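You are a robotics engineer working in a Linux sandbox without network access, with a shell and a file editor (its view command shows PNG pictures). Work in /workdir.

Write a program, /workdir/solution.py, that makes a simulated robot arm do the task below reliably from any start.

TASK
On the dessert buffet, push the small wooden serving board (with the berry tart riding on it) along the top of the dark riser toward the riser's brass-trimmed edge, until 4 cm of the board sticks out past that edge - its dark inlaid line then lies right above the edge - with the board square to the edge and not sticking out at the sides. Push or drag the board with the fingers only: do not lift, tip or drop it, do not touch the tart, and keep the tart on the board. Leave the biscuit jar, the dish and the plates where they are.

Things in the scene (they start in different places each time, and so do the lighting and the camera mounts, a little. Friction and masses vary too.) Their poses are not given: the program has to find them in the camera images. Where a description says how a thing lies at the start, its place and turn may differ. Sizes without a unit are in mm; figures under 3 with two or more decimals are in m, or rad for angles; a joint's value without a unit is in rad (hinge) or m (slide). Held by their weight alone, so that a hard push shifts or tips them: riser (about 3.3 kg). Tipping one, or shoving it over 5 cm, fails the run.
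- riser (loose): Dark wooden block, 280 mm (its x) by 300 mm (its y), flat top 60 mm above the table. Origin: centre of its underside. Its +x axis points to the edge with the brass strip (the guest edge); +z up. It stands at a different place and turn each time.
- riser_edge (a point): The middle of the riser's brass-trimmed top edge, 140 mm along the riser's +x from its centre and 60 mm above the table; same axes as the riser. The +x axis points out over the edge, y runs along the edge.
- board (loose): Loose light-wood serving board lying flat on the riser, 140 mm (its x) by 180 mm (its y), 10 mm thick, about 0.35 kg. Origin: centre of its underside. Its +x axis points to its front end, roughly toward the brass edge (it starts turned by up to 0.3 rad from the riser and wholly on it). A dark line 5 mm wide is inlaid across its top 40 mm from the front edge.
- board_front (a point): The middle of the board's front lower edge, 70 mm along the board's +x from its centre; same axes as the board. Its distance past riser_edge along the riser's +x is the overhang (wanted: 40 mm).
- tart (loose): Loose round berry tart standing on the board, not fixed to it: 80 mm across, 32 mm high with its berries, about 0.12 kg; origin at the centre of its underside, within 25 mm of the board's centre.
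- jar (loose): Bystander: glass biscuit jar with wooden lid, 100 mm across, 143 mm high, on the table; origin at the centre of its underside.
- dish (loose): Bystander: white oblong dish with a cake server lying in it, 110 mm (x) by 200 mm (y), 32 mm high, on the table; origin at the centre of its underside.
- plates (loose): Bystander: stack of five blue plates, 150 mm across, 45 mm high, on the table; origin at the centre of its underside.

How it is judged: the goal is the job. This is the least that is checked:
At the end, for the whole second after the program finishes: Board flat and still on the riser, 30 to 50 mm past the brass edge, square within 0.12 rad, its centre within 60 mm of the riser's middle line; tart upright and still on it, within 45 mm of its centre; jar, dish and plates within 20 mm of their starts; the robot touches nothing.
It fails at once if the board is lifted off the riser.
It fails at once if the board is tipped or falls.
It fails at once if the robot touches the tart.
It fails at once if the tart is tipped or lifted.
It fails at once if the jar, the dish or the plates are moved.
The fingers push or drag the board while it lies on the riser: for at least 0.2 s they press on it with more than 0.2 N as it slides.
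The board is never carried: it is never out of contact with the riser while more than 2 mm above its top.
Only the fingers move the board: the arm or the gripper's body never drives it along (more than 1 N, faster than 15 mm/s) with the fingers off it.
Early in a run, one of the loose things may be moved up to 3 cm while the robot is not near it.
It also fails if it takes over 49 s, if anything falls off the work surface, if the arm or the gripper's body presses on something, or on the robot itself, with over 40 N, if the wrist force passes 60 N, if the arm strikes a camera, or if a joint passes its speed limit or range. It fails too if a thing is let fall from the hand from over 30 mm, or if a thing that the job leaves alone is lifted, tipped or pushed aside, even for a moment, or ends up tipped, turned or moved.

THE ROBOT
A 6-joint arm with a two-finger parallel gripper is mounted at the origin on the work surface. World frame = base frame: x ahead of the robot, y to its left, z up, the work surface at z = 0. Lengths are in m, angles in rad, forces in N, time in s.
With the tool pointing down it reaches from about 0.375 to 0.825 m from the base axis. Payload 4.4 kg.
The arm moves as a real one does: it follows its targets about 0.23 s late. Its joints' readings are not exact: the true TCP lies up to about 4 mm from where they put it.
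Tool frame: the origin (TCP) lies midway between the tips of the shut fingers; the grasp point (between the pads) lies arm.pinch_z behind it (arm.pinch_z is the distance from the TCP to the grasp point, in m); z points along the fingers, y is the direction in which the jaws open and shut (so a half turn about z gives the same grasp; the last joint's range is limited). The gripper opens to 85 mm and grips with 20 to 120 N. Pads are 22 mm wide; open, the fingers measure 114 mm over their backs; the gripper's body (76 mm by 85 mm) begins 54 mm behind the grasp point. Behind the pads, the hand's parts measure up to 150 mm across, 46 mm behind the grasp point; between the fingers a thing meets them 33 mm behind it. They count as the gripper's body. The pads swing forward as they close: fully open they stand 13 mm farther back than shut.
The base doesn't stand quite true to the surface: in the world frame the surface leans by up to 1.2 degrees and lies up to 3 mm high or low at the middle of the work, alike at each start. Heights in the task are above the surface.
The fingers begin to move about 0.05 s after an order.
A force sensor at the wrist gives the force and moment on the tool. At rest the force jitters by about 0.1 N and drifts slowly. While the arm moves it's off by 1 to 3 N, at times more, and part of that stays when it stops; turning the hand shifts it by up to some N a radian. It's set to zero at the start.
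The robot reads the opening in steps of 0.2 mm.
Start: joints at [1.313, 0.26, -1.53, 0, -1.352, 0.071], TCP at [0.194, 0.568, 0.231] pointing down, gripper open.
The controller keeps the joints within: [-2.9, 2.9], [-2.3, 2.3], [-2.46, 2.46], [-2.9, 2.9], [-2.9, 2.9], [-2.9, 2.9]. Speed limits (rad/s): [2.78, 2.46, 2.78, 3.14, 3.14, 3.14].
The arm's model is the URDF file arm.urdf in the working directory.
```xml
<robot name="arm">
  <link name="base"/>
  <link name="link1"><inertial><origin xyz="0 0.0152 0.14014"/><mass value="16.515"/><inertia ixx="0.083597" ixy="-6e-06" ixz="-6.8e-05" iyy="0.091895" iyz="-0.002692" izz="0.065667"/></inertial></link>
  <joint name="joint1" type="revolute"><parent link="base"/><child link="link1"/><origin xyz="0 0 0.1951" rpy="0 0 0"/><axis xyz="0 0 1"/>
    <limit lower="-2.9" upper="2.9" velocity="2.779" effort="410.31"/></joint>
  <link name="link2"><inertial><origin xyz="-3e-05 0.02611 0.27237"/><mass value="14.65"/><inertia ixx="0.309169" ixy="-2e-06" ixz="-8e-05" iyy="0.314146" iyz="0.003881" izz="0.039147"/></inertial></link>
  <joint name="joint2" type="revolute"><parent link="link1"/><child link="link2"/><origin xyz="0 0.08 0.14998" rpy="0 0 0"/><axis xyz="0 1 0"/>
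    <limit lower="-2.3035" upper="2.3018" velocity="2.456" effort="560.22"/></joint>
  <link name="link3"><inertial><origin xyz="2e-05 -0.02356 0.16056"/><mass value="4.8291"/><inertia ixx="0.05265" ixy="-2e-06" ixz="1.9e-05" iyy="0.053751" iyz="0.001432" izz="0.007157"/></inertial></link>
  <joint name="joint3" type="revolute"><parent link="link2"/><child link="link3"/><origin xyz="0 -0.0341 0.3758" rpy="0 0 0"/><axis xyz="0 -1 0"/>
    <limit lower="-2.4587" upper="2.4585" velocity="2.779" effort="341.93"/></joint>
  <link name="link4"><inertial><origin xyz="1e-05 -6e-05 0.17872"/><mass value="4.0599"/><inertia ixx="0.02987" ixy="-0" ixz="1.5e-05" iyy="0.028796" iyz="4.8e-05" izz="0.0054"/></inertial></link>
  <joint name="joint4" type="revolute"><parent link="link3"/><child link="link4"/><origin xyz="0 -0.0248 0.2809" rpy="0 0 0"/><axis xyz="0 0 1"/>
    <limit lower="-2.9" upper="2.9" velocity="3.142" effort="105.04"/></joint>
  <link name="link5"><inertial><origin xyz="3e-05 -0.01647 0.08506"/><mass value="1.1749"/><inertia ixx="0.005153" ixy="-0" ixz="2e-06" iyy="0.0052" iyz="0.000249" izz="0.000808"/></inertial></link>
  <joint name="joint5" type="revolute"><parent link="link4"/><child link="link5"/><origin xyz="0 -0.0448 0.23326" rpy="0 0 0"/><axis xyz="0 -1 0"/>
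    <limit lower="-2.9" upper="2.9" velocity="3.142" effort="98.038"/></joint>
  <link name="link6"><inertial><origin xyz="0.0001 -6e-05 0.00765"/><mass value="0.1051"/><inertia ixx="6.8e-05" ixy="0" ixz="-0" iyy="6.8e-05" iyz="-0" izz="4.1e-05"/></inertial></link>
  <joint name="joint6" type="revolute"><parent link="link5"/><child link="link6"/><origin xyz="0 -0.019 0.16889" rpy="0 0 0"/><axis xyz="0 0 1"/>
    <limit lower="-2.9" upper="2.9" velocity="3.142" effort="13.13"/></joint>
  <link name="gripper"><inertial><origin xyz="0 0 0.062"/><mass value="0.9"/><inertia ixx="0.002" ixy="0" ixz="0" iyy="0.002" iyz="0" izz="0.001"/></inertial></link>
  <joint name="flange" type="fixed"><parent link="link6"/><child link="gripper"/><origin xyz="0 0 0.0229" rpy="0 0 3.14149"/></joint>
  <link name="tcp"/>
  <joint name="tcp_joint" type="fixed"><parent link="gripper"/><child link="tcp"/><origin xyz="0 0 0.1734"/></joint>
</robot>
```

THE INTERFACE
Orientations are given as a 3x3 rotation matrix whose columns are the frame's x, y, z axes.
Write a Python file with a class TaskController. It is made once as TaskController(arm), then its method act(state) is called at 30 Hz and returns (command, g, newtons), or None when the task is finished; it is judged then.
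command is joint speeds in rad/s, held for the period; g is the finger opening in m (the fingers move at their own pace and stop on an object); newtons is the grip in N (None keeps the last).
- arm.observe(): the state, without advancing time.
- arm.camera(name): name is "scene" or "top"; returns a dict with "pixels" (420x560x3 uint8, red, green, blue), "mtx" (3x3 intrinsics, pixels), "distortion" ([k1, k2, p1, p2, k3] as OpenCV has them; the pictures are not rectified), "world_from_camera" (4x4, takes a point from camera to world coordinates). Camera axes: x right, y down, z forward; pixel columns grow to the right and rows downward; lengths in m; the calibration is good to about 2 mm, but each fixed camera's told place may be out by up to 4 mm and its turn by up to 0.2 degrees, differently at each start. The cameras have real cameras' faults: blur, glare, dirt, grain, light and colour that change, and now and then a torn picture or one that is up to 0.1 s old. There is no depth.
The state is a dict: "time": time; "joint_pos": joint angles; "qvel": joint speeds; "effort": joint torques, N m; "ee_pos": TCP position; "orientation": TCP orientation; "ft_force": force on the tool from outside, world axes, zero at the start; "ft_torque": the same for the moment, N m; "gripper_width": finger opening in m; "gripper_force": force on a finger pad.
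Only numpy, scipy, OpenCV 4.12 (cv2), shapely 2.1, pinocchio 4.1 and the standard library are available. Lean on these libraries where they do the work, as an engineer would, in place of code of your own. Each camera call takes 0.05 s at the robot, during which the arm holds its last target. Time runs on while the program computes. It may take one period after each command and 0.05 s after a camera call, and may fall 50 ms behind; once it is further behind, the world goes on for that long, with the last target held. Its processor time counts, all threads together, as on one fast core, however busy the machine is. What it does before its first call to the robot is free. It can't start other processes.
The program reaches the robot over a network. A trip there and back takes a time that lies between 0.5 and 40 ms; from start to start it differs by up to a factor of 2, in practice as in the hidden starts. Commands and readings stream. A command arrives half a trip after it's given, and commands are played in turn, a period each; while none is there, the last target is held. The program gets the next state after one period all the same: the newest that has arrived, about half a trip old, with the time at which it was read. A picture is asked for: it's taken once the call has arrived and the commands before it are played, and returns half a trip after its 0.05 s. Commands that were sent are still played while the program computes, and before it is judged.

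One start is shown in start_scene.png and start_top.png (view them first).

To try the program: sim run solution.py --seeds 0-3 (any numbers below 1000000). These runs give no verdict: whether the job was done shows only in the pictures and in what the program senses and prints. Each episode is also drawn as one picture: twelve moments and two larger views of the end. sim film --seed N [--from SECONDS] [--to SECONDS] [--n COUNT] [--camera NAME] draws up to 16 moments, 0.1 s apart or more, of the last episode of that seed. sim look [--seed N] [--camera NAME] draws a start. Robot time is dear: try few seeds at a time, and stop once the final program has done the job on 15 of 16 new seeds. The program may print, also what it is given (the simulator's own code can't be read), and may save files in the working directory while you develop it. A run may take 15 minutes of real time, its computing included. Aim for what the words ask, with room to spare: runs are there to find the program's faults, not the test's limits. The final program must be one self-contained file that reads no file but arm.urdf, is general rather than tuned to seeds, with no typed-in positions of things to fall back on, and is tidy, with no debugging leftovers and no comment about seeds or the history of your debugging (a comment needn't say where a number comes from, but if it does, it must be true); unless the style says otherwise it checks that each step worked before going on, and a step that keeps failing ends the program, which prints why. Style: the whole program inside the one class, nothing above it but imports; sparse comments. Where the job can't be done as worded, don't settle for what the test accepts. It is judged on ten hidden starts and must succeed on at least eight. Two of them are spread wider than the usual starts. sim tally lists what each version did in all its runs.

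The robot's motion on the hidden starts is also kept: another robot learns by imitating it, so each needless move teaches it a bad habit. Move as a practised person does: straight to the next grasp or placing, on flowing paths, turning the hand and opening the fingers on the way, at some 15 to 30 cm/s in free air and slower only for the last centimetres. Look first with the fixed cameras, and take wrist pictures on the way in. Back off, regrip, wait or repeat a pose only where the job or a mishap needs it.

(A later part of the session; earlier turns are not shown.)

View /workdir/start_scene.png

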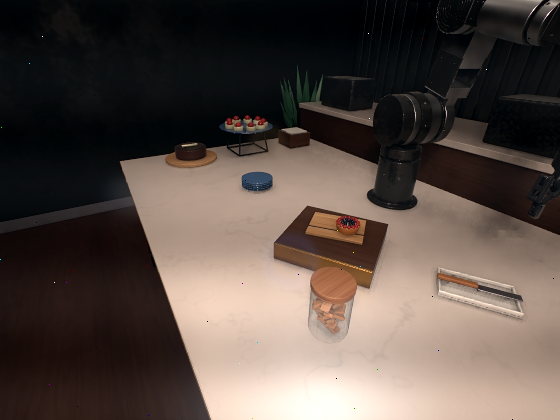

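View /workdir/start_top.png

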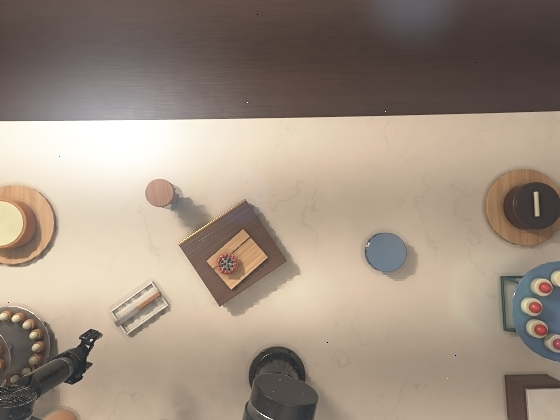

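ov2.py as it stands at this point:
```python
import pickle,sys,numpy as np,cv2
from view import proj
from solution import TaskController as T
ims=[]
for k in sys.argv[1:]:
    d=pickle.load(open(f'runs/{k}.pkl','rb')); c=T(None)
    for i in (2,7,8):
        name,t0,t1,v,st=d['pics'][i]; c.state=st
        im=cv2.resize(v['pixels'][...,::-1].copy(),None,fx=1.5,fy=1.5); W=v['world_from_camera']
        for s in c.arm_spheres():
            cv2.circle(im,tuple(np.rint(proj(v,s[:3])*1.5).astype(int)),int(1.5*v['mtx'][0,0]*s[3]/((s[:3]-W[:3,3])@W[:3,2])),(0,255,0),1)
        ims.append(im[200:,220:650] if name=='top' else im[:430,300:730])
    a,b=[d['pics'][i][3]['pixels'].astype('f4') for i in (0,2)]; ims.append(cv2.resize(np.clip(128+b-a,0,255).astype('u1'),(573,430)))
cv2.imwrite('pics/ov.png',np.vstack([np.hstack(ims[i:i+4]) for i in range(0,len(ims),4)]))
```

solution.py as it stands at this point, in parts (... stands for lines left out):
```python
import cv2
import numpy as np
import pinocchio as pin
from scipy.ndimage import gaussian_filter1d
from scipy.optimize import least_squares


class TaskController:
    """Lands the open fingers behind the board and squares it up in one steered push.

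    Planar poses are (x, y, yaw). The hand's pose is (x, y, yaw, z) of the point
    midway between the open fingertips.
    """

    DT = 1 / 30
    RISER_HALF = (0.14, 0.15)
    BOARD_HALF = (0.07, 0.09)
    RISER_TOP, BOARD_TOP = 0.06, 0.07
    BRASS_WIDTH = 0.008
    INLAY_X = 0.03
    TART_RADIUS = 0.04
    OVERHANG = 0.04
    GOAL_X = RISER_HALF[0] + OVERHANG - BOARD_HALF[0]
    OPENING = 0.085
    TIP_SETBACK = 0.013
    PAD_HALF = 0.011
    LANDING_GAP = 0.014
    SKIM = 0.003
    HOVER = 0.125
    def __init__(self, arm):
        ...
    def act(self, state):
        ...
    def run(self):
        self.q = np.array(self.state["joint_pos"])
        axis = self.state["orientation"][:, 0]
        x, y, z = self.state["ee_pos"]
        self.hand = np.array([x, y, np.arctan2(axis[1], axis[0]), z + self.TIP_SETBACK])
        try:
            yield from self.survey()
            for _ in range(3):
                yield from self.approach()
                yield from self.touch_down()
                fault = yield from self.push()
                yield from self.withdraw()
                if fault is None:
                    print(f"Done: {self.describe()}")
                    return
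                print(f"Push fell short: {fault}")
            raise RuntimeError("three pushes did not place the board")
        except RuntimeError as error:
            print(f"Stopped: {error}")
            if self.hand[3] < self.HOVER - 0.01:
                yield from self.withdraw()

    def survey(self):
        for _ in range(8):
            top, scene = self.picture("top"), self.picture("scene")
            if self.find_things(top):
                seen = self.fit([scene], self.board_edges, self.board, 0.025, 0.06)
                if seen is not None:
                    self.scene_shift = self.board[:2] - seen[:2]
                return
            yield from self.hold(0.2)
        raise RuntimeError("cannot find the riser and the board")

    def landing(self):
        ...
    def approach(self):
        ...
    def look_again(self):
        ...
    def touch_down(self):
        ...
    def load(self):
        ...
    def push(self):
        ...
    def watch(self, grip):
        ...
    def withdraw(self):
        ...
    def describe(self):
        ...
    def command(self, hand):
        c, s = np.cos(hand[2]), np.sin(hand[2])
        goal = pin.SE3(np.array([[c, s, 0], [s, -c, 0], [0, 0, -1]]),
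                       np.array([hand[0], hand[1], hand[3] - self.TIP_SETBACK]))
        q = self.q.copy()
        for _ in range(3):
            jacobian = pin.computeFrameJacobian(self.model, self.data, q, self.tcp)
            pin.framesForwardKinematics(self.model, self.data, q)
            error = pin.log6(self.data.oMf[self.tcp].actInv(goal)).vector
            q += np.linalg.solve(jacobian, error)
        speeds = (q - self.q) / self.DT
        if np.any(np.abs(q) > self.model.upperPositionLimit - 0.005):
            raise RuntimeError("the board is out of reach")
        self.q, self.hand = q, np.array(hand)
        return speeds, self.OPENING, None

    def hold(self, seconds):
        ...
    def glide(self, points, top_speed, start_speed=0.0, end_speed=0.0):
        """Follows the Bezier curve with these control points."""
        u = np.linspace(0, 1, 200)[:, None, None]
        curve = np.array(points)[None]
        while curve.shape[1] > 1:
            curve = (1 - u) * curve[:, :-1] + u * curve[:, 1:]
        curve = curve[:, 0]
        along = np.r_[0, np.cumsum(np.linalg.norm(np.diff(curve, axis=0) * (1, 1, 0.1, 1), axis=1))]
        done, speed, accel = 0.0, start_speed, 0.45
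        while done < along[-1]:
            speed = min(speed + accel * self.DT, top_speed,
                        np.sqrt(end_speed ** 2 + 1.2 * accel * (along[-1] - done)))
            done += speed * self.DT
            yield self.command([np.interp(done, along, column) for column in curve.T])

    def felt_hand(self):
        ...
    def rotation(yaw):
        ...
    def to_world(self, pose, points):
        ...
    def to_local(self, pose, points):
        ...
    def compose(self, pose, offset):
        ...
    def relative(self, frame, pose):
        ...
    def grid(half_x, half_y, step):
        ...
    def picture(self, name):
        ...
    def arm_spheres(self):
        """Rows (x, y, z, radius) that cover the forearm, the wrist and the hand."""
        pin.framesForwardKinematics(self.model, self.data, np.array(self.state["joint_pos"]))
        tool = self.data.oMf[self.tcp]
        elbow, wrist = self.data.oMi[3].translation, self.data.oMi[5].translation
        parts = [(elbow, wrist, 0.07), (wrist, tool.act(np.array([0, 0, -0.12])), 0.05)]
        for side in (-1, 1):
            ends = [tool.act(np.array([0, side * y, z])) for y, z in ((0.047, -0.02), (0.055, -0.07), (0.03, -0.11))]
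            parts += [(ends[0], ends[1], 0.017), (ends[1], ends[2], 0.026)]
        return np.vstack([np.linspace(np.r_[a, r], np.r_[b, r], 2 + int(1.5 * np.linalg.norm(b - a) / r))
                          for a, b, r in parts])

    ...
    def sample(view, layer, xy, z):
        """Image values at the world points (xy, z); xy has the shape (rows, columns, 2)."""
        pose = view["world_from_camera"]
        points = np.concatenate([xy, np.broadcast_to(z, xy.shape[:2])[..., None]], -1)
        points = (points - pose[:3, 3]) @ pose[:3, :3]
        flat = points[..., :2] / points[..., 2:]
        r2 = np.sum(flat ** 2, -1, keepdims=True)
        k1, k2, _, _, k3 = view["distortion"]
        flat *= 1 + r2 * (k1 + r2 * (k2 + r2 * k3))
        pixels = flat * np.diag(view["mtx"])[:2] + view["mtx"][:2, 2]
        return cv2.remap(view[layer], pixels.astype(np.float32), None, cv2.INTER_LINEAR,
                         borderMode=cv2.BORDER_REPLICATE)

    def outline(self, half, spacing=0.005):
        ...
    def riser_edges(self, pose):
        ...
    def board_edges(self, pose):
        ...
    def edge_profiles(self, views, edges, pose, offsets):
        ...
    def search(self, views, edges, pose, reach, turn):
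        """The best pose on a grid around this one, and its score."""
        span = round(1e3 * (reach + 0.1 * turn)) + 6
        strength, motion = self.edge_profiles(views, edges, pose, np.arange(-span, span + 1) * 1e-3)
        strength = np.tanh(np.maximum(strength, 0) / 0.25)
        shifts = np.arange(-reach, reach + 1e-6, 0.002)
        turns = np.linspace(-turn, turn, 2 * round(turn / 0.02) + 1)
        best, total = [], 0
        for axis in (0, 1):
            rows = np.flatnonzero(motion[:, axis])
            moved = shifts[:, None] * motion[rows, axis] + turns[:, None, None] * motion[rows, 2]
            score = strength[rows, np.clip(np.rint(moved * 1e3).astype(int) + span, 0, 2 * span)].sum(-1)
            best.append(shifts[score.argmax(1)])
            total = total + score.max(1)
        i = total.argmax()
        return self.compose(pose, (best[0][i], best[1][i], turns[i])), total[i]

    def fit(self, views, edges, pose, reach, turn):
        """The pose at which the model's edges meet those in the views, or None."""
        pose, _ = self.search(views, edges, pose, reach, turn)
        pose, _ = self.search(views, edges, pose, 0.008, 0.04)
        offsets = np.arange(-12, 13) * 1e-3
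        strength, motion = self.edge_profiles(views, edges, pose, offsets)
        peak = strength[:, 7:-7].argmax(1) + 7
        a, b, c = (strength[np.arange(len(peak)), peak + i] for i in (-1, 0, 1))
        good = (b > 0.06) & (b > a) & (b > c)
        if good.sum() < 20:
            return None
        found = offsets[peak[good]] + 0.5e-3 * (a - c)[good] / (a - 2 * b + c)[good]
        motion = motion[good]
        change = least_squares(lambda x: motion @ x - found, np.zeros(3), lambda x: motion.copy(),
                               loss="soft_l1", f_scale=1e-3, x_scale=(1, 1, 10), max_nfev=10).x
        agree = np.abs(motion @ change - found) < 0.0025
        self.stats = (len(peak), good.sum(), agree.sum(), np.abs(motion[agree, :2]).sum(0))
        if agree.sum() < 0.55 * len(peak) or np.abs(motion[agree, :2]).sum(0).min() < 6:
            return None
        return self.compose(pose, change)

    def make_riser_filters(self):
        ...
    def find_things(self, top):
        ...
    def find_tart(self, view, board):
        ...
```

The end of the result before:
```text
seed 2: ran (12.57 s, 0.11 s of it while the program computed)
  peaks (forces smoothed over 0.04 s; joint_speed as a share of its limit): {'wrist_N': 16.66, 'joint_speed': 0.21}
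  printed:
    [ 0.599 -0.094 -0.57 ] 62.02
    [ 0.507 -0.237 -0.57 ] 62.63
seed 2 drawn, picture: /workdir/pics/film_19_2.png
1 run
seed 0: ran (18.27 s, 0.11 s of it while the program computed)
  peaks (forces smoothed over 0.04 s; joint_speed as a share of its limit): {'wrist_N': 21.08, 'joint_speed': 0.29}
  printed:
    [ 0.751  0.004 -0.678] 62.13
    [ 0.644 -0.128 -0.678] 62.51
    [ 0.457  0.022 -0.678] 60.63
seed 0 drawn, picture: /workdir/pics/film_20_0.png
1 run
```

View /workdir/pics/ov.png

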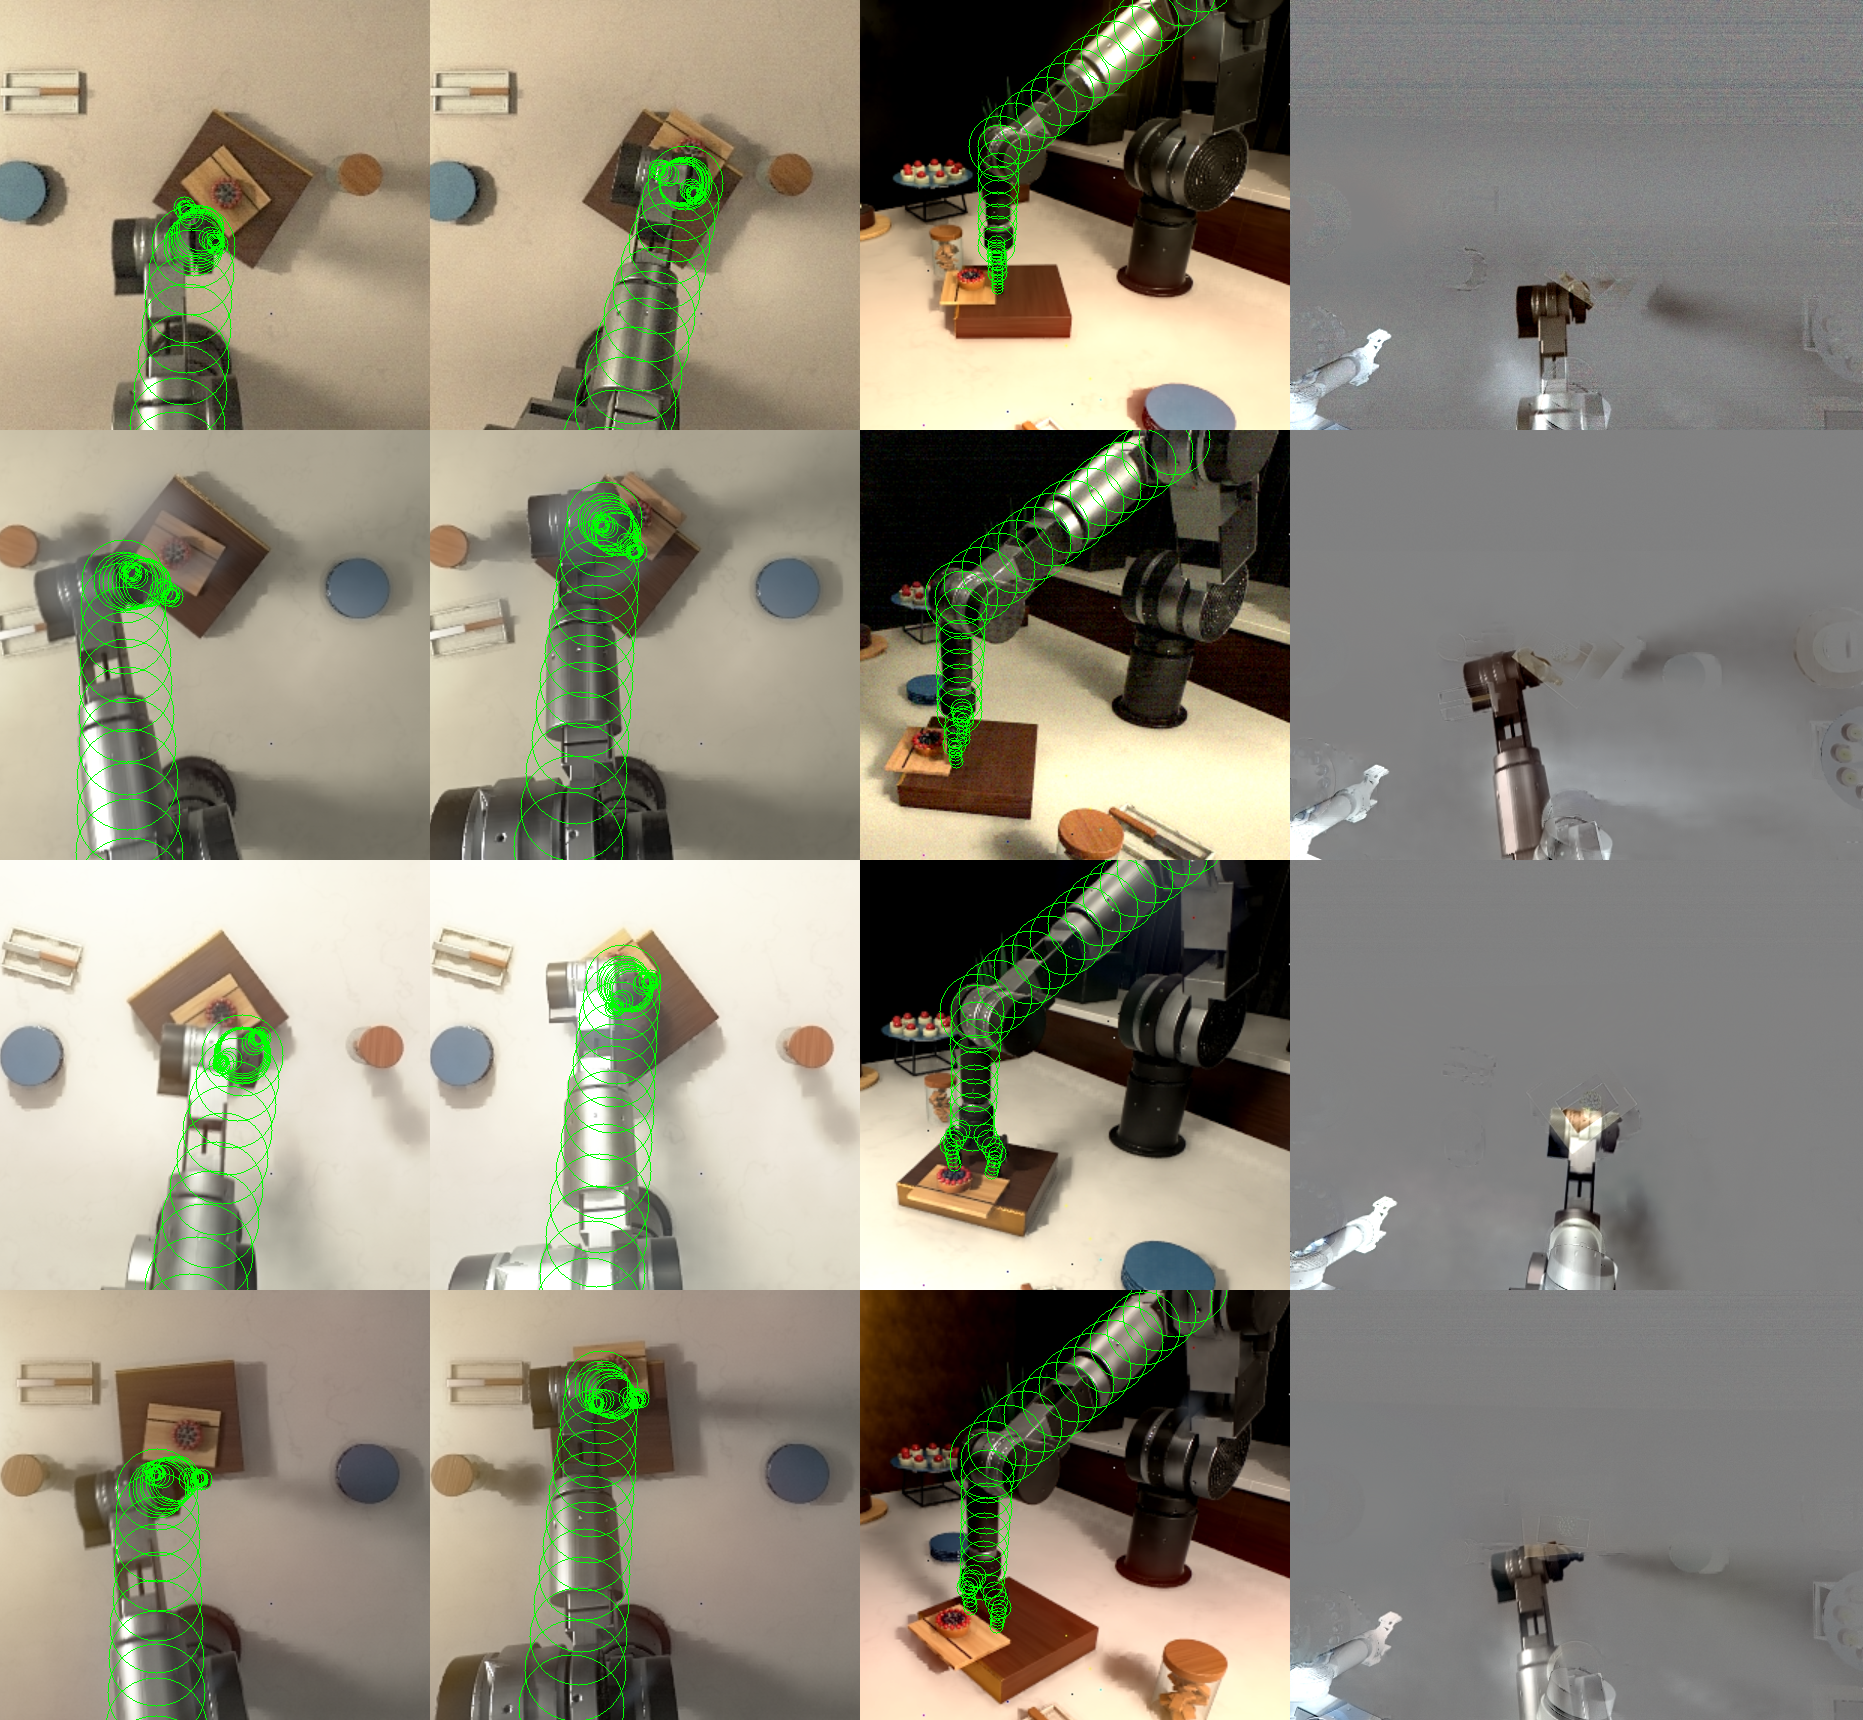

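```bash
cd /workdir; cp solution.py v1.py; cat > solution.py <<'E'
import cv2
import numpy as np
import pinocchio as pin
from scipy.ndimage import gaussian_filter1d
from scipy.optimize import least_squares


class TaskController:
    """Lands the open fingers behind the board and squares it up in one steered push.

    Planar poses are (x, y, yaw). The hand's pose is (x, y, yaw, z) of the point
    midway between the open fingertips.
    """

    DT = 1 / 30
    RISER_HALF, BOARD_HALF = (0.14, 0.15), (0.07, 0.09)
    RISER_TOP, BOARD_TOP = 0.06, 0.07
    BRASS_WIDTH = 0.008
    INLAY_X = 0.03
    TART_RADIUS = 0.04
    OVERHANG = 0.04
    GOAL_X = RISER_HALF[0] + OVERHANG - BOARD_HALF[0]
    # The work surface in the arm's readings, z = a x + b y + c, as measured by touch.
    SURFACE = (0.005, -0.0075, -0.0016)

    OPENING = 0.085
    TIP_SETBACK = 0.013
    PAD_HALF = 0.011
    REACH = BOARD_HALF[0] + PAD_HALF
    LANDING_GAP = 0.015
    SKIM = 0.0035
    HOVER = 0.125
    ABOVE_JAR = 0.195

    def __init__(self, arm):
        self.arm = arm
        cv2.setNumThreads(1)
        self.model = pin.buildModelFromUrdf("arm.urdf")
        self.data = self.model.createData()
        self.tcp = self.model.getFrameId("tcp")
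        self.riser_filters = self.make_riser_filters()
        self.cameras = ["top"]
        self.scene_shift = np.zeros(2)
        self.reach = self.REACH
        self.height_trim = 0.0
        self.script = self.run()

    def act(self, state):
        self.state = state
        return next(self.script, None)

    # The job

    def run(self):
        self.q = np.array(self.state["joint_pos"])
        self.hand = self.hand_pose(self.q)
        try:
            yield from self.survey()
            for _ in range(3):
                yield from self.approach()
                yield from self.look_again()
                yield from self.descend()
                fault = yield from self.push()
                pushed_to = self.hand[:3]
                yield from self.withdraw()
                fault = self.inspect(pushed_to, fault)
                if fault is None:
                    print(f"Done: {self.describe()}")
                    return
                print(f"Push failed, {fault}: {self.describe()}")
            raise RuntimeError("three pushes did not place the board")
        except RuntimeError as error:
            print(f"Stopped: {error}")
            if self.hand[3] < self.HOVER - 0.01:
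                yield from self.withdraw()

    def survey(self):
        for _ in range(10):
            top, scene = self.picture("top"), self.picture("scene")
            if self.find_things(top):
                self.align_scene(scene, self.riser_edges, self.riser)
                self.align_scene(scene, self.board_edges, self.board)
                return
            yield from self.hold(0.2)
        raise RuntimeError("cannot find the riser and the board")

    def look_again(self):
        """Things may have been moved meanwhile; any change must be seen twice."""
        for _ in range(10):
            top, scene = self.picture("top"), self.picture("scene")
            if self.refresh(top, scene):
                return
            yield from self.hold(0.1)
        raise RuntimeError("cannot get a steady view of the riser and the board")

    def landing(self):
        """Behind the board, toward the side that turns it square, with the fingers clear of the tart."""
        sides = np.linspace(-0.024, 0.024, 25)
        wanted = np.clip(0.05 * self.relative(self.riser, self.board)[2], -0.015, 0.015)
        beside = np.maximum(self.OPENING / 2 - np.abs(self.tart[1] - sides), 0)
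        clearance = np.hypot(self.BOARD_HALF[0] + self.tart[0], beside) - self.TART_RADIUS
        side = sides[np.argmin(np.abs(sides - wanted) + 4 * np.maximum(0.018 - clearance, 0))]
        return self.compose(self.board, (-self.reach - self.LANDING_GAP, side, 0))

    def skimming(self, pose):
        surface = np.dot(self.SURFACE, (pose[0], pose[1], 1))
        return np.r_[pose, surface + self.RISER_TOP + self.SKIM + self.height_trim]

    def approach(self):
        start, spot = self.hand, self.landing()
        above = np.r_[spot, min(start[3], self.ABOVE_JAR)]
        yield from self.glide([start, (start + above) / 2, above, np.r_[spot, self.HOVER]], 0.28, end_speed=0.08)

    def descend(self):
        start, spot = self.hand, self.landing()
        self.free_force = np.array(self.state["ft_force"])
        path = [start, np.r_[spot, start[3] - 0.015], np.r_[spot, start[3] - 0.03], self.skimming(spot)]
        for command in self.glide(path, 0.1, start_speed=0.08, end_speed=0.01):
            yield command
            if self.load()[2] > 15 and self.state["ee_pos"][2] + self.TIP_SETBACK > self.BOARD_TOP - 0.002:
                raise RuntimeError("the fingers met something on the way down")

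    def load(self):
        return self.state["ft_force"] - self.free_force

    def push(self):
        """Steers the board, as if fixed to the hand, to its goal. Returns what went wrong, if anything."""
        start = self.board
        grip = np.array([self.reach, self.relative(self.hand[:3], start)[1], 0])
        hand = self.relative(self.riser, self.hand[:3])
        pushed, speed, looks = -self.LANDING_GAP, 0.0, 0
        while True:
            board = self.compose(hand, grip)
            left = self.GOAL_X - board[0]
            if left < 0.0002:
                yield from self.hold(0.15)
                return None
            speed = min(speed + 0.16 * self.DT, 0.08, 0.012 + 1.5 * left)
            step = min(speed * self.DT, left)
            slip, curvature = self.steer(board, left) if pushed > 0 else (0, 0)
            hand = self.compose(self.compose(board, step * np.array([1, slip, curvature])), -grip)
            pushed += step
            yield self.command(self.skimming(self.compose(self.riser, hand)))

            if self.load()[2] > 8:
                self.height_trim += 0.003
                return "the fingers rubbed on the riser"
            if np.linalg.norm(self.load()) > 18:
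                return "the board resisted"
            if pushed > 0.04 and (looks == 0 or (looks == 1 and left < 0.015)):
                seen = self.sight(grip, 0.004, self.cameras) if looks else self.sight(grip, 0.012, ["top"])
                looks += 1
                if seen is None:
                    continue
                if seen[0] < self.REACH - 0.013:
                    self.height_trim -= 0.002
                    return "the board did not follow the fingers"
                grip[:2] = seen[:2]

    @staticmethod
    def steer(board, left):
        """Sideways slip and curvature, small enough for both fingers to keep their hold."""
        turning = max(left - 0.02, 0.01)
        end_y = board[1] + board[2] * turning / 2
        slip = (np.clip(end_y, -0.015, 0.015) - end_y) / max(left, 0.03)
        return np.clip(slip, -0.15, 0.15), np.clip(-board[2] / turning, -5, 5)

    def withdraw(self):
        start = self.hand
        back = self.compose(start[:3], (-0.035, 0, 0))
        yield from self.glide([start, np.r_[back, start[3] + 0.01], np.r_[back, self.HOVER]], 0.18)
        yield from self.hold(0.2)

    def inspect(self, pushed_to, fault):
        """None if the board is placed, else a fault that another push can mend."""
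        seen = self.sight(self.relative(pushed_to, self.board_at_fingers(pushed_to)), 0.004, self.cameras, pushed_to)
        if seen is None:
            raise RuntimeError("cannot see the board after the push")
        self.board = self.compose(pushed_to, seen)
        if fault is None and abs(seen[0] - self.REACH) < 0.013:
            self.reach = seen[0]
        self.find_tart(self.views)
        if np.linalg.norm(self.tart) > 0.047:
            raise RuntimeError("the tart is too far from the board's centre")
        x, y, yaw = self.relative(self.riser, self.board)
        if x < self.GOAL_X - 0.005:
            return fault or "the board stopped short"
        if x > self.GOAL_X + 0.008 or abs(yaw) > 0.08 or abs(y) > 0.055:
            raise RuntimeError(f"the board is off its mark and cannot be pushed back: {self.describe()}")
        return None

    def describe(self):
        x, y, yaw = self.relative(self.riser, self.board)
        overhang = x + self.BOARD_HALF[0] * np.cos(yaw) - self.RISER_HALF[0]
        return (f"overhang {overhang * 1e3:.1f} mm, {y * 1e3:.1f} mm off the middle, turned {yaw:.3f} rad, "
                f"tart {np.linalg.norm(self.tart) * 1e3:.0f} mm off centre")

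    # Motion

    def tool_frame(self, q):
        pin.framesForwardKinematics(self.model, self.data, q)
        return self.data.oMf[self.tcp].copy()

    def hand_pose(self, q):
        tool = self.tool_frame(q)
        x, y, z = tool.act(np.array([0, 0, -self.TIP_SETBACK]))
        return np.array([x, y, np.arctan2(tool.rotation[1, 0], tool.rotation[0, 0]), z])

    def command(self, hand):
        x, y, yaw, z = hand
        # Close to the base the hand leans forward, which keeps the elbow off its limit.
        lean = np.clip((0.345 - np.linalg.norm((x, y, z))) / 0.28, 0, 0.25)
        rotation = pin.rpy.rpyToMatrix(np.pi, lean, yaw)
        goal = pin.SE3(rotation, np.array([x, y, z + self.PAD_HALF * lean]) + self.TIP_SETBACK * rotation[:, 2])
        q = self.q.copy()
        for _ in range(3):
            error = pin.log6(self.tool_frame(q).actInv(goal)).vector
            q += np.linalg.solve(pin.computeFrameJacobian(self.model, self.data, q, self.tcp), error)
        speeds = (q - self.q) / self.DT
        if np.any(np.abs(q) > self.model.upperPositionLimit - 0.01) or np.any(
                np.abs(speeds) > 0.85 * self.model.velocityLimit):
            raise RuntimeError("the board is out of reach")
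        self.q, self.hand = q, np.array(hand)
        return speeds, self.OPENING, None

    def hold(self, seconds):
        for _ in range(round(seconds / self.DT)):
            yield self.command(self.hand)

    def glide(self, points, top_speed, start_speed=0.0, end_speed=0.0):
        """Follows the Bezier curve with these control points."""
        u = np.linspace(0, 1, 200)[:, None, None]
        curve = np.array(points)[None]
        while curve.shape[1] > 1:
            curve = (1 - u) * curve[:, :-1] + u * curve[:, 1:]
        curve = curve[:, 0]
        along = np.r_[0, np.cumsum(np.linalg.norm(np.diff(curve, axis=0) * (1, 1, 0.1, 1), axis=1))]
        done, speed = 0.0, start_speed
        while done < along[-1]:
            speed = min(speed + 0.5 * self.DT, top_speed, np.sqrt(end_speed ** 2 + 0.5 * (along[-1] - done)))
            done += speed * self.DT
            yield self.command([np.interp(done, along, column) for column in curve.T])

    # Planar geometry

    @staticmethod
    def rotation(yaw):
        return np.array([[np.cos(yaw), -np.sin(yaw)], [np.sin(yaw), np.cos(yaw)]])

    def to_world(self, pose, points):
        return points @ self.rotation(pose[2]).T + pose[:2]

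    def to_local(self, pose, points):
        return (points - pose[:2]) @ self.rotation(pose[2])

    def compose(self, pose, offset):
        return np.r_[self.to_world(pose, np.array(offset[:2])), pose[2] + offset[2]]

    def relative(self, frame, pose):
        return np.r_[self.to_local(frame, pose[:2]), (pose[2] - frame[2] + np.pi) % (2 * np.pi) - np.pi]

    @staticmethod
    def distance(a, b):
        return np.linalg.norm((a - b) * (1, 1, 0.15))

    @staticmethod
    def grid(half_x, half_y, step):
        axes = [np.arange(-round(half / step), round(half / step) + 1) * step for half in (half_x, half_y)]
        return np.stack(np.meshgrid(*axes, indexing="ij"), -1)

    # Finding things

    def make_riser_filters(self):
        filters = []
        for yaw in np.arange(-np.pi / 2, np.pi / 2, np.pi / 36):
            local = self.grid(0.23, 0.23, 0.008) @ self.rotation(yaw)
            outside = (np.abs(local) - self.RISER_HALF).max(-1)
            rim, inner = (outside > 0) & (outside < 0.02), (outside < 0) & (outside > -0.02)
            filters.append((yaw, np.float32(rim / rim.sum() - inner / inner.sum())))
        return filters

    def find_things(self, top):
        table = self.grid(0.4, 0.6, 0.008) + (0.5, 0)
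        plan = self.sample(top, "grey", table, self.RISER_TOP)
        replies = np.array([cv2.filter2D(plan, -1, kernel) for _, kernel in self.riser_filters])
        i, row, column = np.unravel_index(replies.argmax(), replies.shape)
        # The riser is nearly square: the brass strip and the inlay tell which side is the front.
        options = []
        self.tart = np.zeros(2)
        for quarter in range(4):
            yaw = (self.riser_filters[i][0] + quarter * np.pi / 2 + np.pi) % (2 * np.pi) - np.pi
            self.board = np.r_[table[row, column], yaw]
            self.riser, riser_score = self.search([top], self.riser_edges, self.board, 0.02, 0.08)
            board, _ = self.search([top], self.board_edges, self.riser, 0.07, 0.45)
            board, board_score = self.search([top], self.board_edges, board, 0.02, 0.1)
            options.append((riser_score + board_score, self.riser, board))
        self.options = options
        _, self.riser, self.board = max(options, key=lambda option: option[0])
        self.riser = self.fit([top], self.riser_edges, self.riser, 0.01, 0.04)
        if self.riser is None:
            return False
        self.find_tart([top])
        self.board = self.fit([top], self.board_edges, self.board, 0.02, 0.1)
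        return self.board is not None

    def find_tart(self, views):
        """Updates the tart's place on the board if its ring of red berries shows clearly."""
        places = self.grid(0.056, 0.056, 0.002)
        ring = np.float32(np.abs(np.linalg.norm(self.grid(0.05, 0.05, 0.002), axis=-1) - 0.032) < 0.007)
        area = self.to_world(self.board, self.grid(0.106, 0.106, 0.002))
        for view in views:
            rgb = self.sample(view, "rgb", area, self.BOARD_TOP + 0.027)
            redness = rgb @ np.float32([1, -1.6, 0.6]) / (rgb.sum(-1) + 30)
            reply = cv2.matchTemplate(redness, ring, cv2.TM_CCOEFF_NORMED)
            if reply.max() > 0.55:
                self.tart = places[np.unravel_index(reply.argmax(), reply.shape)]
                return

    def align_scene(self, scene, edges, pose):
        """Shifts the scene camera so that it sees a thing where the top camera does; returns by how far."""
        seen = self.fit([scene], edges, pose, 0.024, 0.04, need_sides=False)
        if seen is None:
            return 0.0
        shift = pose[:2] - seen[:2]
        self.scene_shift += shift
        scene["world_from_camera"][:2, 3] += shift
        self.cameras = ["top", "scene"]
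        return np.linalg.norm(shift)

    def refresh(self, top, scene):
        """Updates the poses; True if all is as it was last seen."""
        riser = self.fit([top], self.riser_edges, self.riser, 0.04, 0.2)
        if riser is None:
            riser = self.fit([top, scene], self.riser_edges, self.riser, 0.04, 0.2)
        if riser is None:
            return False
        # A riser that has not moved keeps the pose found while the arm was out of the way.
        riser_steady = self.distance(riser, self.riser) < 0.005
        if not riser_steady:
            self.riser = riser
        board = self.fit([top], self.board_edges, self.board, 0.04, 0.3)
        from_above = board is not None
        if not from_above:
            board = self.fit([top, scene], self.board_edges, self.board, 0.04, 0.3)
        if board is None:
            return False
        board_steady = self.distance(board, self.board) < 0.004
        self.board = board
        self.find_tart([scene, top])
        aligned = not from_above or self.align_scene(scene, self.board_edges, board) < 0.005
        return riser_steady and board_steady and aligned

    def sight(self, expected, tolerance, cameras, frame=None):
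        """The board's pose relative to the hand, or to frame; a surprise must be seen twice."""
        for _ in range(4):
            self.views = [self.picture(name) for name in cameras]
            origin = np.mean([view["hand"][:3] for view in self.views], 0) if frame is None else frame
            board = self.fit(self.views, self.board_edges, self.compose(origin, expected), 0.04, 0.2, need_sides=False)
            cameras = self.cameras
            if board is not None:
                seen = self.relative(origin, board)
                if abs(seen[0] - expected[0]) < tolerance:
                    return seen
                expected = seen
        return None

    # Pictures

    def picture(self, name):
        view = dict(self.arm.camera(name))
        self.state = self.arm.observe()
        view["world_from_camera"] = np.array(view["world_from_camera"])
        if name == "scene":
            view["world_from_camera"][:2, 3] += self.scene_shift
        view["rgb"] = view["pixels"].astype(np.float32)
        view["grey"] = np.log(view["rgb"] @ np.float32([0.4, 0.5, 0.1]) + 25)
        q_then = self.state["joint_pos"] - 0.05 * self.state["qvel"]
        view["hand"], view["arm"] = self.hand_pose(q_then), self.arm_spheres(q_then)
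        return view

    def arm_spheres(self, q):
        """Rows (x, y, z, radius) that cover the forearm, the wrist and the hand."""
        tool = self.tool_frame(q)
        elbow, wrist = self.data.oMi[3], self.data.oMi[5]

        def at(frame, y, z):
            return frame.act(np.array([0.0, y, z]))

        parts = [(elbow.translation, at(wrist, 0.045, 0), 0.06),
                 (at(wrist, -0.02, 0), at(wrist, 0.095, 0), 0.06),
                 (at(wrist, -0.019, 0), at(tool, 0, -0.12), 0.05)]
        for side in (-1, 1):
            tip, knuckle, root = (at(tool, side * y, z) for y, z in ((0.047, -0.02), (0.055, -0.07), (0.03, -0.11)))
            parts += [(tip, knuckle, 0.017), (knuckle, root, 0.026)]
        return np.vstack([np.linspace(np.r_[a, r], np.r_[b, r], 2 + int(1.5 * np.linalg.norm(b - a) / r))
                          for a, b, r in parts])

    @staticmethod
    def sample(view, layer, xy, z):
        """Image values at the world points (xy, z); xy has the shape (rows, columns, 2)."""
        pose = view["world_from_camera"]
        points = (xy - pose[:2, 3]) @ pose[:2, :3] + (z - pose[2, 3]) * pose[2, :3]
        flat = points[..., :2] / points[..., 2:]
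        r2 = np.sum(flat ** 2, -1, keepdims=True)
        k1, k2, _, _, k3 = view["distortion"]
        flat *= 1 + r2 * (k1 + r2 * (k2 + r2 * k3))
        pixels = flat * np.diag(view["mtx"])[:2] + view["mtx"][:2, 2]
        return cv2.remap(view[layer], pixels.astype(np.float32), None, cv2.INTER_LINEAR,
                         borderMode=cv2.BORDER_REPLICATE)

    # Edge models: rows (x, y, normal x, normal y, weight, is a dark line), normals toward the brighter side

    @staticmethod
    def outline(half, spacing):
        rows = []
        for normal in np.array([(1, 0), (-1, 0), (0, 1), (0, -1)]):
            tangent = np.abs(normal[::-1])
            end = tangent @ half - 0.01
            points = normal * half + np.arange(-end, end + 1e-6, spacing)[:, None] * tangent
            rows.append(np.c_[points, np.tile((*normal, 1, 0), (len(points), 1))])
        return np.vstack(rows)

    def riser_edges(self, pose):
        rows = self.outline(self.RISER_HALF, 0.008)
        front = rows[:, 2] > 0
        # The brass strip's inner edge is the first step up from plain wood; its outer edge may not show.
        strip = [rows[front] * (1, 1, 1, 1, weight, 1) - (i * self.BRASS_WIDTH, 0, 0, 0, 0, 0)
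                 for i, weight in enumerate((0.5, 1, -1.5))]
        rows = np.vstack([rows[~front], *strip])
        from_board = np.abs(self.to_local(self.board, self.to_world(pose, rows[:, :2]))) - self.BOARD_HALF
        return rows[from_board.max(1) > 0.005], self.RISER_TOP, np.empty((0, 4))

    def board_edges(self, pose):
        rows = self.outline(self.BOARD_HALF, 0.005) * (1, 1, -1, -1, 1, 1)
        from_riser = np.abs(self.to_local(self.riser, self.to_world(pose, rows[:, :2]))) - self.RISER_HALF
        inlay = [(self.INLAY_X, y, 1, 0, 1, 1) for y in np.linspace(-0.084, 0.084, 43)]
        tart = np.r_[self.to_world(pose, self.tart), self.BOARD_TOP + 0.012, self.TART_RADIUS + 0.005]
        return np.vstack([rows[from_riser.max(1) < -0.012], inlay]), self.BOARD_TOP, tart[None]

    def edge_profiles(self, views, edges, pose, span):
        """For each visible edge point: the edge strength at each mm across it, its Jacobian and its weight."""
        rows, z, blockers = edges(pose)
        x, y, nx, ny, weight, is_line = rows.T
        xy, across = self.to_world(pose, rows[:, :2]), rows[:, 2:4] @ self.rotation(pose[2]).T
        offsets = np.arange(-span, span + 1)[:, None] * 1e-3
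        strengths, used = [], []
        for view in views:
            eye = view["world_from_camera"][:3, 3]
            rays = np.c_[xy, np.full(len(xy), z)] - eye
            rays /= np.linalg.norm(rays, axis=1, keepdims=True)
            spheres = np.vstack([view["arm"], blockers])
            centres = spheres[:, :3] - eye
            in_sight = np.all(np.sum(centres ** 2, 1) - (rays @ centres.T) ** 2 > spheres[:, 3] ** 2, 1)
            # A side face that shows to the camera confuses the edge above it.
            outward = across * np.sign(x * nx + y * ny)[:, None]
            face_shows = np.sum(rays[:, :2] * outward, 1) < 0.35 * rays[:, 2]
            keep = np.flatnonzero(in_sight & ((is_line > 0) | ~face_shows))
            grey = self.sample(view, "grey", xy[:, None] + across[:, None] * offsets, z)[keep]
            step = 6 * gaussian_filter1d(grey, 2, order=1, mode="nearest")
            line = 30 * gaussian_filter1d(grey - grey[:, :1], 2.5, order=2, mode="nearest")
            strengths.append(np.where(is_line[keep, None], line, step))
            used.extend(keep)
        return np.vstack(strengths), np.c_[nx, ny, x * ny - y * nx][used], weight[used]

    def search(self, views, edges, pose, reach, turn):
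        """The best pose on a grid around this one, and its score."""
        span = round(1e3 * (reach + 0.1 * turn)) + 6
        strength, jacobian, weight = self.edge_profiles(views, edges, pose, span)
        strength = weight[:, None] * np.tanh(np.maximum(strength, 0) / 0.25)
        shifts = np.arange(-reach, reach + 1e-6, 0.002)
        turns = np.linspace(-turn, turn, 2 * round(turn / 0.02) + 1)
        best, total = [], 0
        for axis in (0, 1):
            rows = np.flatnonzero(jacobian[:, axis])
            moved = shifts[:, None] * jacobian[rows, axis] + turns[:, None, None] * jacobian[rows, 2]
            score = strength[rows, np.clip(np.rint(moved * 1e3).astype(int) + span, 0, 2 * span)].sum(-1)
            score -= 80 * np.abs(shifts)
            best.append(shifts[score.argmax(1)])
            total = total + score.max(1)
        i = total.argmax()
        return self.compose(pose, (best[0][i], best[1][i], turns[i])), total[i]

    def fit(self, views, edges, pose, reach, turn, need_sides=True):
        """The pose at which the model's edges meet those in the views, or None."""
        pose, _ = self.search(views, edges, pose, reach, turn)
        pose, _ = self.search(views, edges, pose, 0.008, 0.04)
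        strength, jacobian, weight = self.edge_profiles(views, edges, pose, 12)
        peak = strength[:, 7:-7].argmax(1) + 7
        a, b, c = (strength[np.arange(len(peak)), peak + i] for i in (-1, 0, 1))
        good = (weight == 1) & (b > 0.05) & (b > a) & (b > c)
        found = 1e-3 * (peak[good] - 12 + 0.5 * (a - c)[good] / (a - 2 * b + c)[good])
        jacobian = jacobian[good]
        system, target = np.vstack([jacobian, np.diag((0.5, 0.5, 0.05))]), np.r_[found, 0, 0, 0]
        change = least_squares(lambda p: system @ p - target, np.zeros(3), lambda p: system.copy(),
                               loss="soft_l1", f_scale=1e-3, x_scale=(1, 1, 10), max_nfev=10).x
        ends, sides = np.abs(jacobian[np.abs(jacobian @ change - found) < 0.003, :2]).sum(0)
        self.stats = (int(np.sum(weight == 1)), int(good.sum()), int(ends), int(sides))
        if ends + sides < 0.55 * np.sum(weight == 1) or ends < 10 or (need_sides and sides < 8):
            return None
        return self.compose(pose, change)
E
python - <<'E'
s=open('/workdir/solution.py').read()
s=s.replace("""        seen = self.sight(self.relative(pushed_to, self.board_at_fingers(pushed_to)), 0.004, self.cameras, pushed_to)""","""        seen = self.sight(self.grip, 0.004, self.cameras, pushed_to)""")
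s=s.replace("""        start = self.board
        grip = np.array([self.reach, self.relative(self.hand[:3], start)[1], 0])""","""        self.grip = grip = np.array([self.reach, self.relative(self.hand[:3], self.board)[1], 0])""")
open('/workdir/solution.py','w').write(s)
E
cat > off2.py <<'E'
import pickle,sys,numpy as np,time
from solution import TaskController as T
np.set_printoptions(precision=1,suppress=True,linewidth=220)
class A:
    def camera(s,n):
        for j in s.order:
            p=s.d['pics'][j]
            if p[0]==n:
                s.st=p[4]; v=dict(p[3]); v['world_from_camera']=s.d['pics'][0 if n=='top' else 1][3].get('raw',s.d['pics'][0 if n=='top' else 1][3]['world_from_camera']); return v
    def observe(s): return s.st
rng=np.random.default_rng(0)
for k in sys.argv[1:]:
    a=A(); a.d=pickle.load(open(f'runs/{k}.pkl','rb')); c=T(a); a.order=[0,1]
    t=time.process_time(); list(c.survey()); print(k,'survey %.2fs'%(time.process_time()-t),c.riser*1e3,c.relative(c.riser,c.board)*1e3,c.tart*1e3,np.sort([o[0] for o in c.options]),'shift',c.scene_shift*1e3,c.stats)
    a.order=[2]; top=c.picture('top'); E=[];B=[]; r0,b0=c.riser,c.board
    for i in range(30):
        an=rng.uniform(0,6.3); dl=np.r_[np.cos(an)*.03,np.sin(an)*.03,rng.uniform(-.1,.1)]*(i>0)
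        c.board=b0+dl; r=c.fit([top],c.riser_edges,r0+dl,.04,.2); E.append(np.full(3,np.nan) if r is None else c.relative(r0,r)*1e3); s1=c.stats
        b=c.fit([top],c.board_edges,b0+dl,.04,.3); B.append(np.full(3,np.nan) if b is None else c.relative(b0,b)*1e3)
    print('   riser',E[0],np.abs(E).max(0),s1,'board',B[0],np.abs(B).max(0),c.stats)
    c.board=b0
    for o in ([3],[4],[5,6],[5],[6],[7,8],[7],[8]):
        a.order=o; h=a.d['pics'][o[0]][3]['hand']; t=time.process_time()
        g=np.array([.081,-np.clip(.05*c.relative(r0,b0)[2],-.015,.015),0])
        s=c.sight(g,.02,[a.d['pics'][j][0] for j in o]) if len(o)>1 else (lambda v:(lambda b:None if b is None else c.relative(v['hand'][:3],b))(c.fit([v],c.board_edges,c.compose(v['hand'][:3],g),.04,.2,False)))(c.picture(a.d['pics'][o[0]][0]))
        print('   ',o,None if s is None else s*1e3,c.stats,'%.3f'%(time.process_time()-t))
E
python off2.py 0 1 2 3 4
```

```text
0 survey 0.19s [ 517.6    6.2 -589.7] [ -16.3   -5.2 -198.2] [  4. -12.] [123.8 124.7 238.8 259.5] shift [-0.2  0.7] (89, 89, 80, 9)
   riser [-0. -0.  1.] [0.  0.  1.2] (113, 112, 46, 66) board [ 0.  -0.   0.2] [0.  0.  1.3] (124, 124, 74, 50)
    [3] [75.2  9.9 -8.8] (109, 109, 59, 50) 0.015
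    [4] [78.7  7.3  5.2] (54, 54, 48, 5) 0.014
    [5, 6] [ 75.6   9.8 -13.1] (76, 76, 40, 36) 0.019
    [5] [75.9  9.9 -3.6] (57, 57, 24, 33) 0.014
    [6] [79.5 12.9 38.9] (20, 20, 15, 5) 0.009
    [7, 8] [76.4  9.9 -8. ] (67, 67, 40, 27) 0.018
    [7] [76.1  9.8 -4.6] (48, 48, 24, 24) 0.010
    [8] [79.  12.6 25.6] (20, 20, 16, 4) 0.008
1 survey 0.22s [ 456.4 -103.8 -569.8] [ -16.8   12.5 -269.1] [-2. -4.] [132.1 134.7 249.1 270.3] shift [  0.8 -11.9] (89, 89, 80, 8)
   riser [ 0.3 -0.1 -0.6] [0.4 0.1 1. ] (111, 111, 45, 66) board [0.1 0.1 1.4] [0.1 0.1 2.3] (120, 120, 74, 46)
    [3] [80.8 14.2 -3.6] (105, 105, 64, 41) 0.010
    [4] [82.7 14.5  0.2] (57, 57, 53, 4) 0.010
    [5, 6] [82.1 14.  -4. ] (66, 66, 43, 20) 0.016
    [5] [82.8 14.2 -0.3] (47, 47, 26, 21) 0.009
    [6] [ 81.3   9.8 -13.2] (21, 21, 18, 3) 0.012
    [7, 8] [82.6 13.9  4.5] (60, 60, 45, 12) 0.016
    [7] [82.9 14.3 -1.3] (37, 37, 26, 11) 0.008
    [8] [81.6 10.2 -3.9] (21, 21, 18, 3) 0.008
2 survey 0.22s [ 608.1   10.  -677.9] [ -7.9  20.9 139.3] [-10.   6.] [116.4 117.  218.7 236. ] shift [10.6  7.1] (101, 101, 87, 11)
   riser [-0.1  0.1  2. ] [0.1 0.1 2.2] (111, 111, 51, 60) board [ 0.  -0.1 -0.8] [0.  0.1 0.9] (120, 119, 77, 42)
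    [3] [81.3 -6.9 -0.9] (106, 105, 67, 38) 0.012
    [4] [81.7 -4.5  4. ] (65, 65, 54, 11) 0.009
    [5, 6] [80.1 -5.9 -9.8] (72, 72, 48, 23) 0.014
    [5] [80.6 -5.9 -2.3] (50, 50, 26, 24) 0.010
    [6] [81.3 -2.5 12.5] (19, 19, 16, 1) 0.008
    [7, 8] [80.5 -6.  -3.7] (53, 53, 35, 16) 0.014
    [7] [80.7 -6.1 -6.4] (36, 36, 20, 16) 0.009
    [8] [81.2 -4.4 10.2] (19, 19, 16, 1) 0.007
3 survey 0.21s [548.5 -24.3 629.5] [-28.4  -4.3 -55.7] [ -2. -12.] [115.8 116.4 237.  266.5] shift [-7.4 -1.1] (65, 65, 40, 25)
   riser [ 0.9  0.2 -2.4] [0.9 0.3 2.6] (87, 87, 41, 46) board [ 0.1 -0.1 -2.9] [0.2 0.1 3.3] (76, 76, 50, 26)
    [3] [80.9  4.3 -3.6] (61, 61, 39, 22) 0.013
    [4] [80.2  3.9 -8.7] (58, 58, 33, 25) 0.012
    [5, 6] [80.4  4.3 -9.6] (73, 73, 44, 28) 0.017
    [5] [80.1  4.6  2.9] (19, 19, 10, 8) 0.011
    [6] [79.6  4.2 -8.2] (54, 54, 34, 20) 0.011
    [7, 8] [79.8  4.5 -1.3] (64, 64, 45, 19) 0.015
    [7] [80.5  5.  -1.4] (13, 13, 10, 3) 0.009
    [8] [79.5  4.2 -7.4] (50, 50, 33, 16) 0.010
4 survey 0.20s [575.   58.7 113.7] [ -36.8   -2.3 -203. ] [  2. -16.] [126.5 127.4 223.7 258.2] shift [-1.  -3.4] (58, 58, 47, 10)
   riser [ 0.4 -0.1 -0.4] [0.8 0.1 2. ] (105, 88, 28, 60) board [ 0.1 -0.  -1.1] [0.1 0.1 1.3] (116, 116, 66, 50)
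    [3] [79.5 10.2 -0.9] (102, 102, 58, 44) 0.010
    [4] [78.9  9.8 -6.7] (44, 44, 33, 11) 0.010
    [5, 6] [ 78.8  10.4 -10.1] (64, 64, 42, 22) 0.015
    [5] None (25, 25, 8, 17) 0.008
    [6] [78.1 10.5 -6.3] (38, 38, 34, 4) 0.008
    [7, 8] [78.4 10.5 -3. ] (59, 59, 44, 15) 0.015
    [7] None (21, 21, 8, 13) 0.007
    [8] [78.3 10.8 -6.3] (37, 37, 36, 1) 0.009
```

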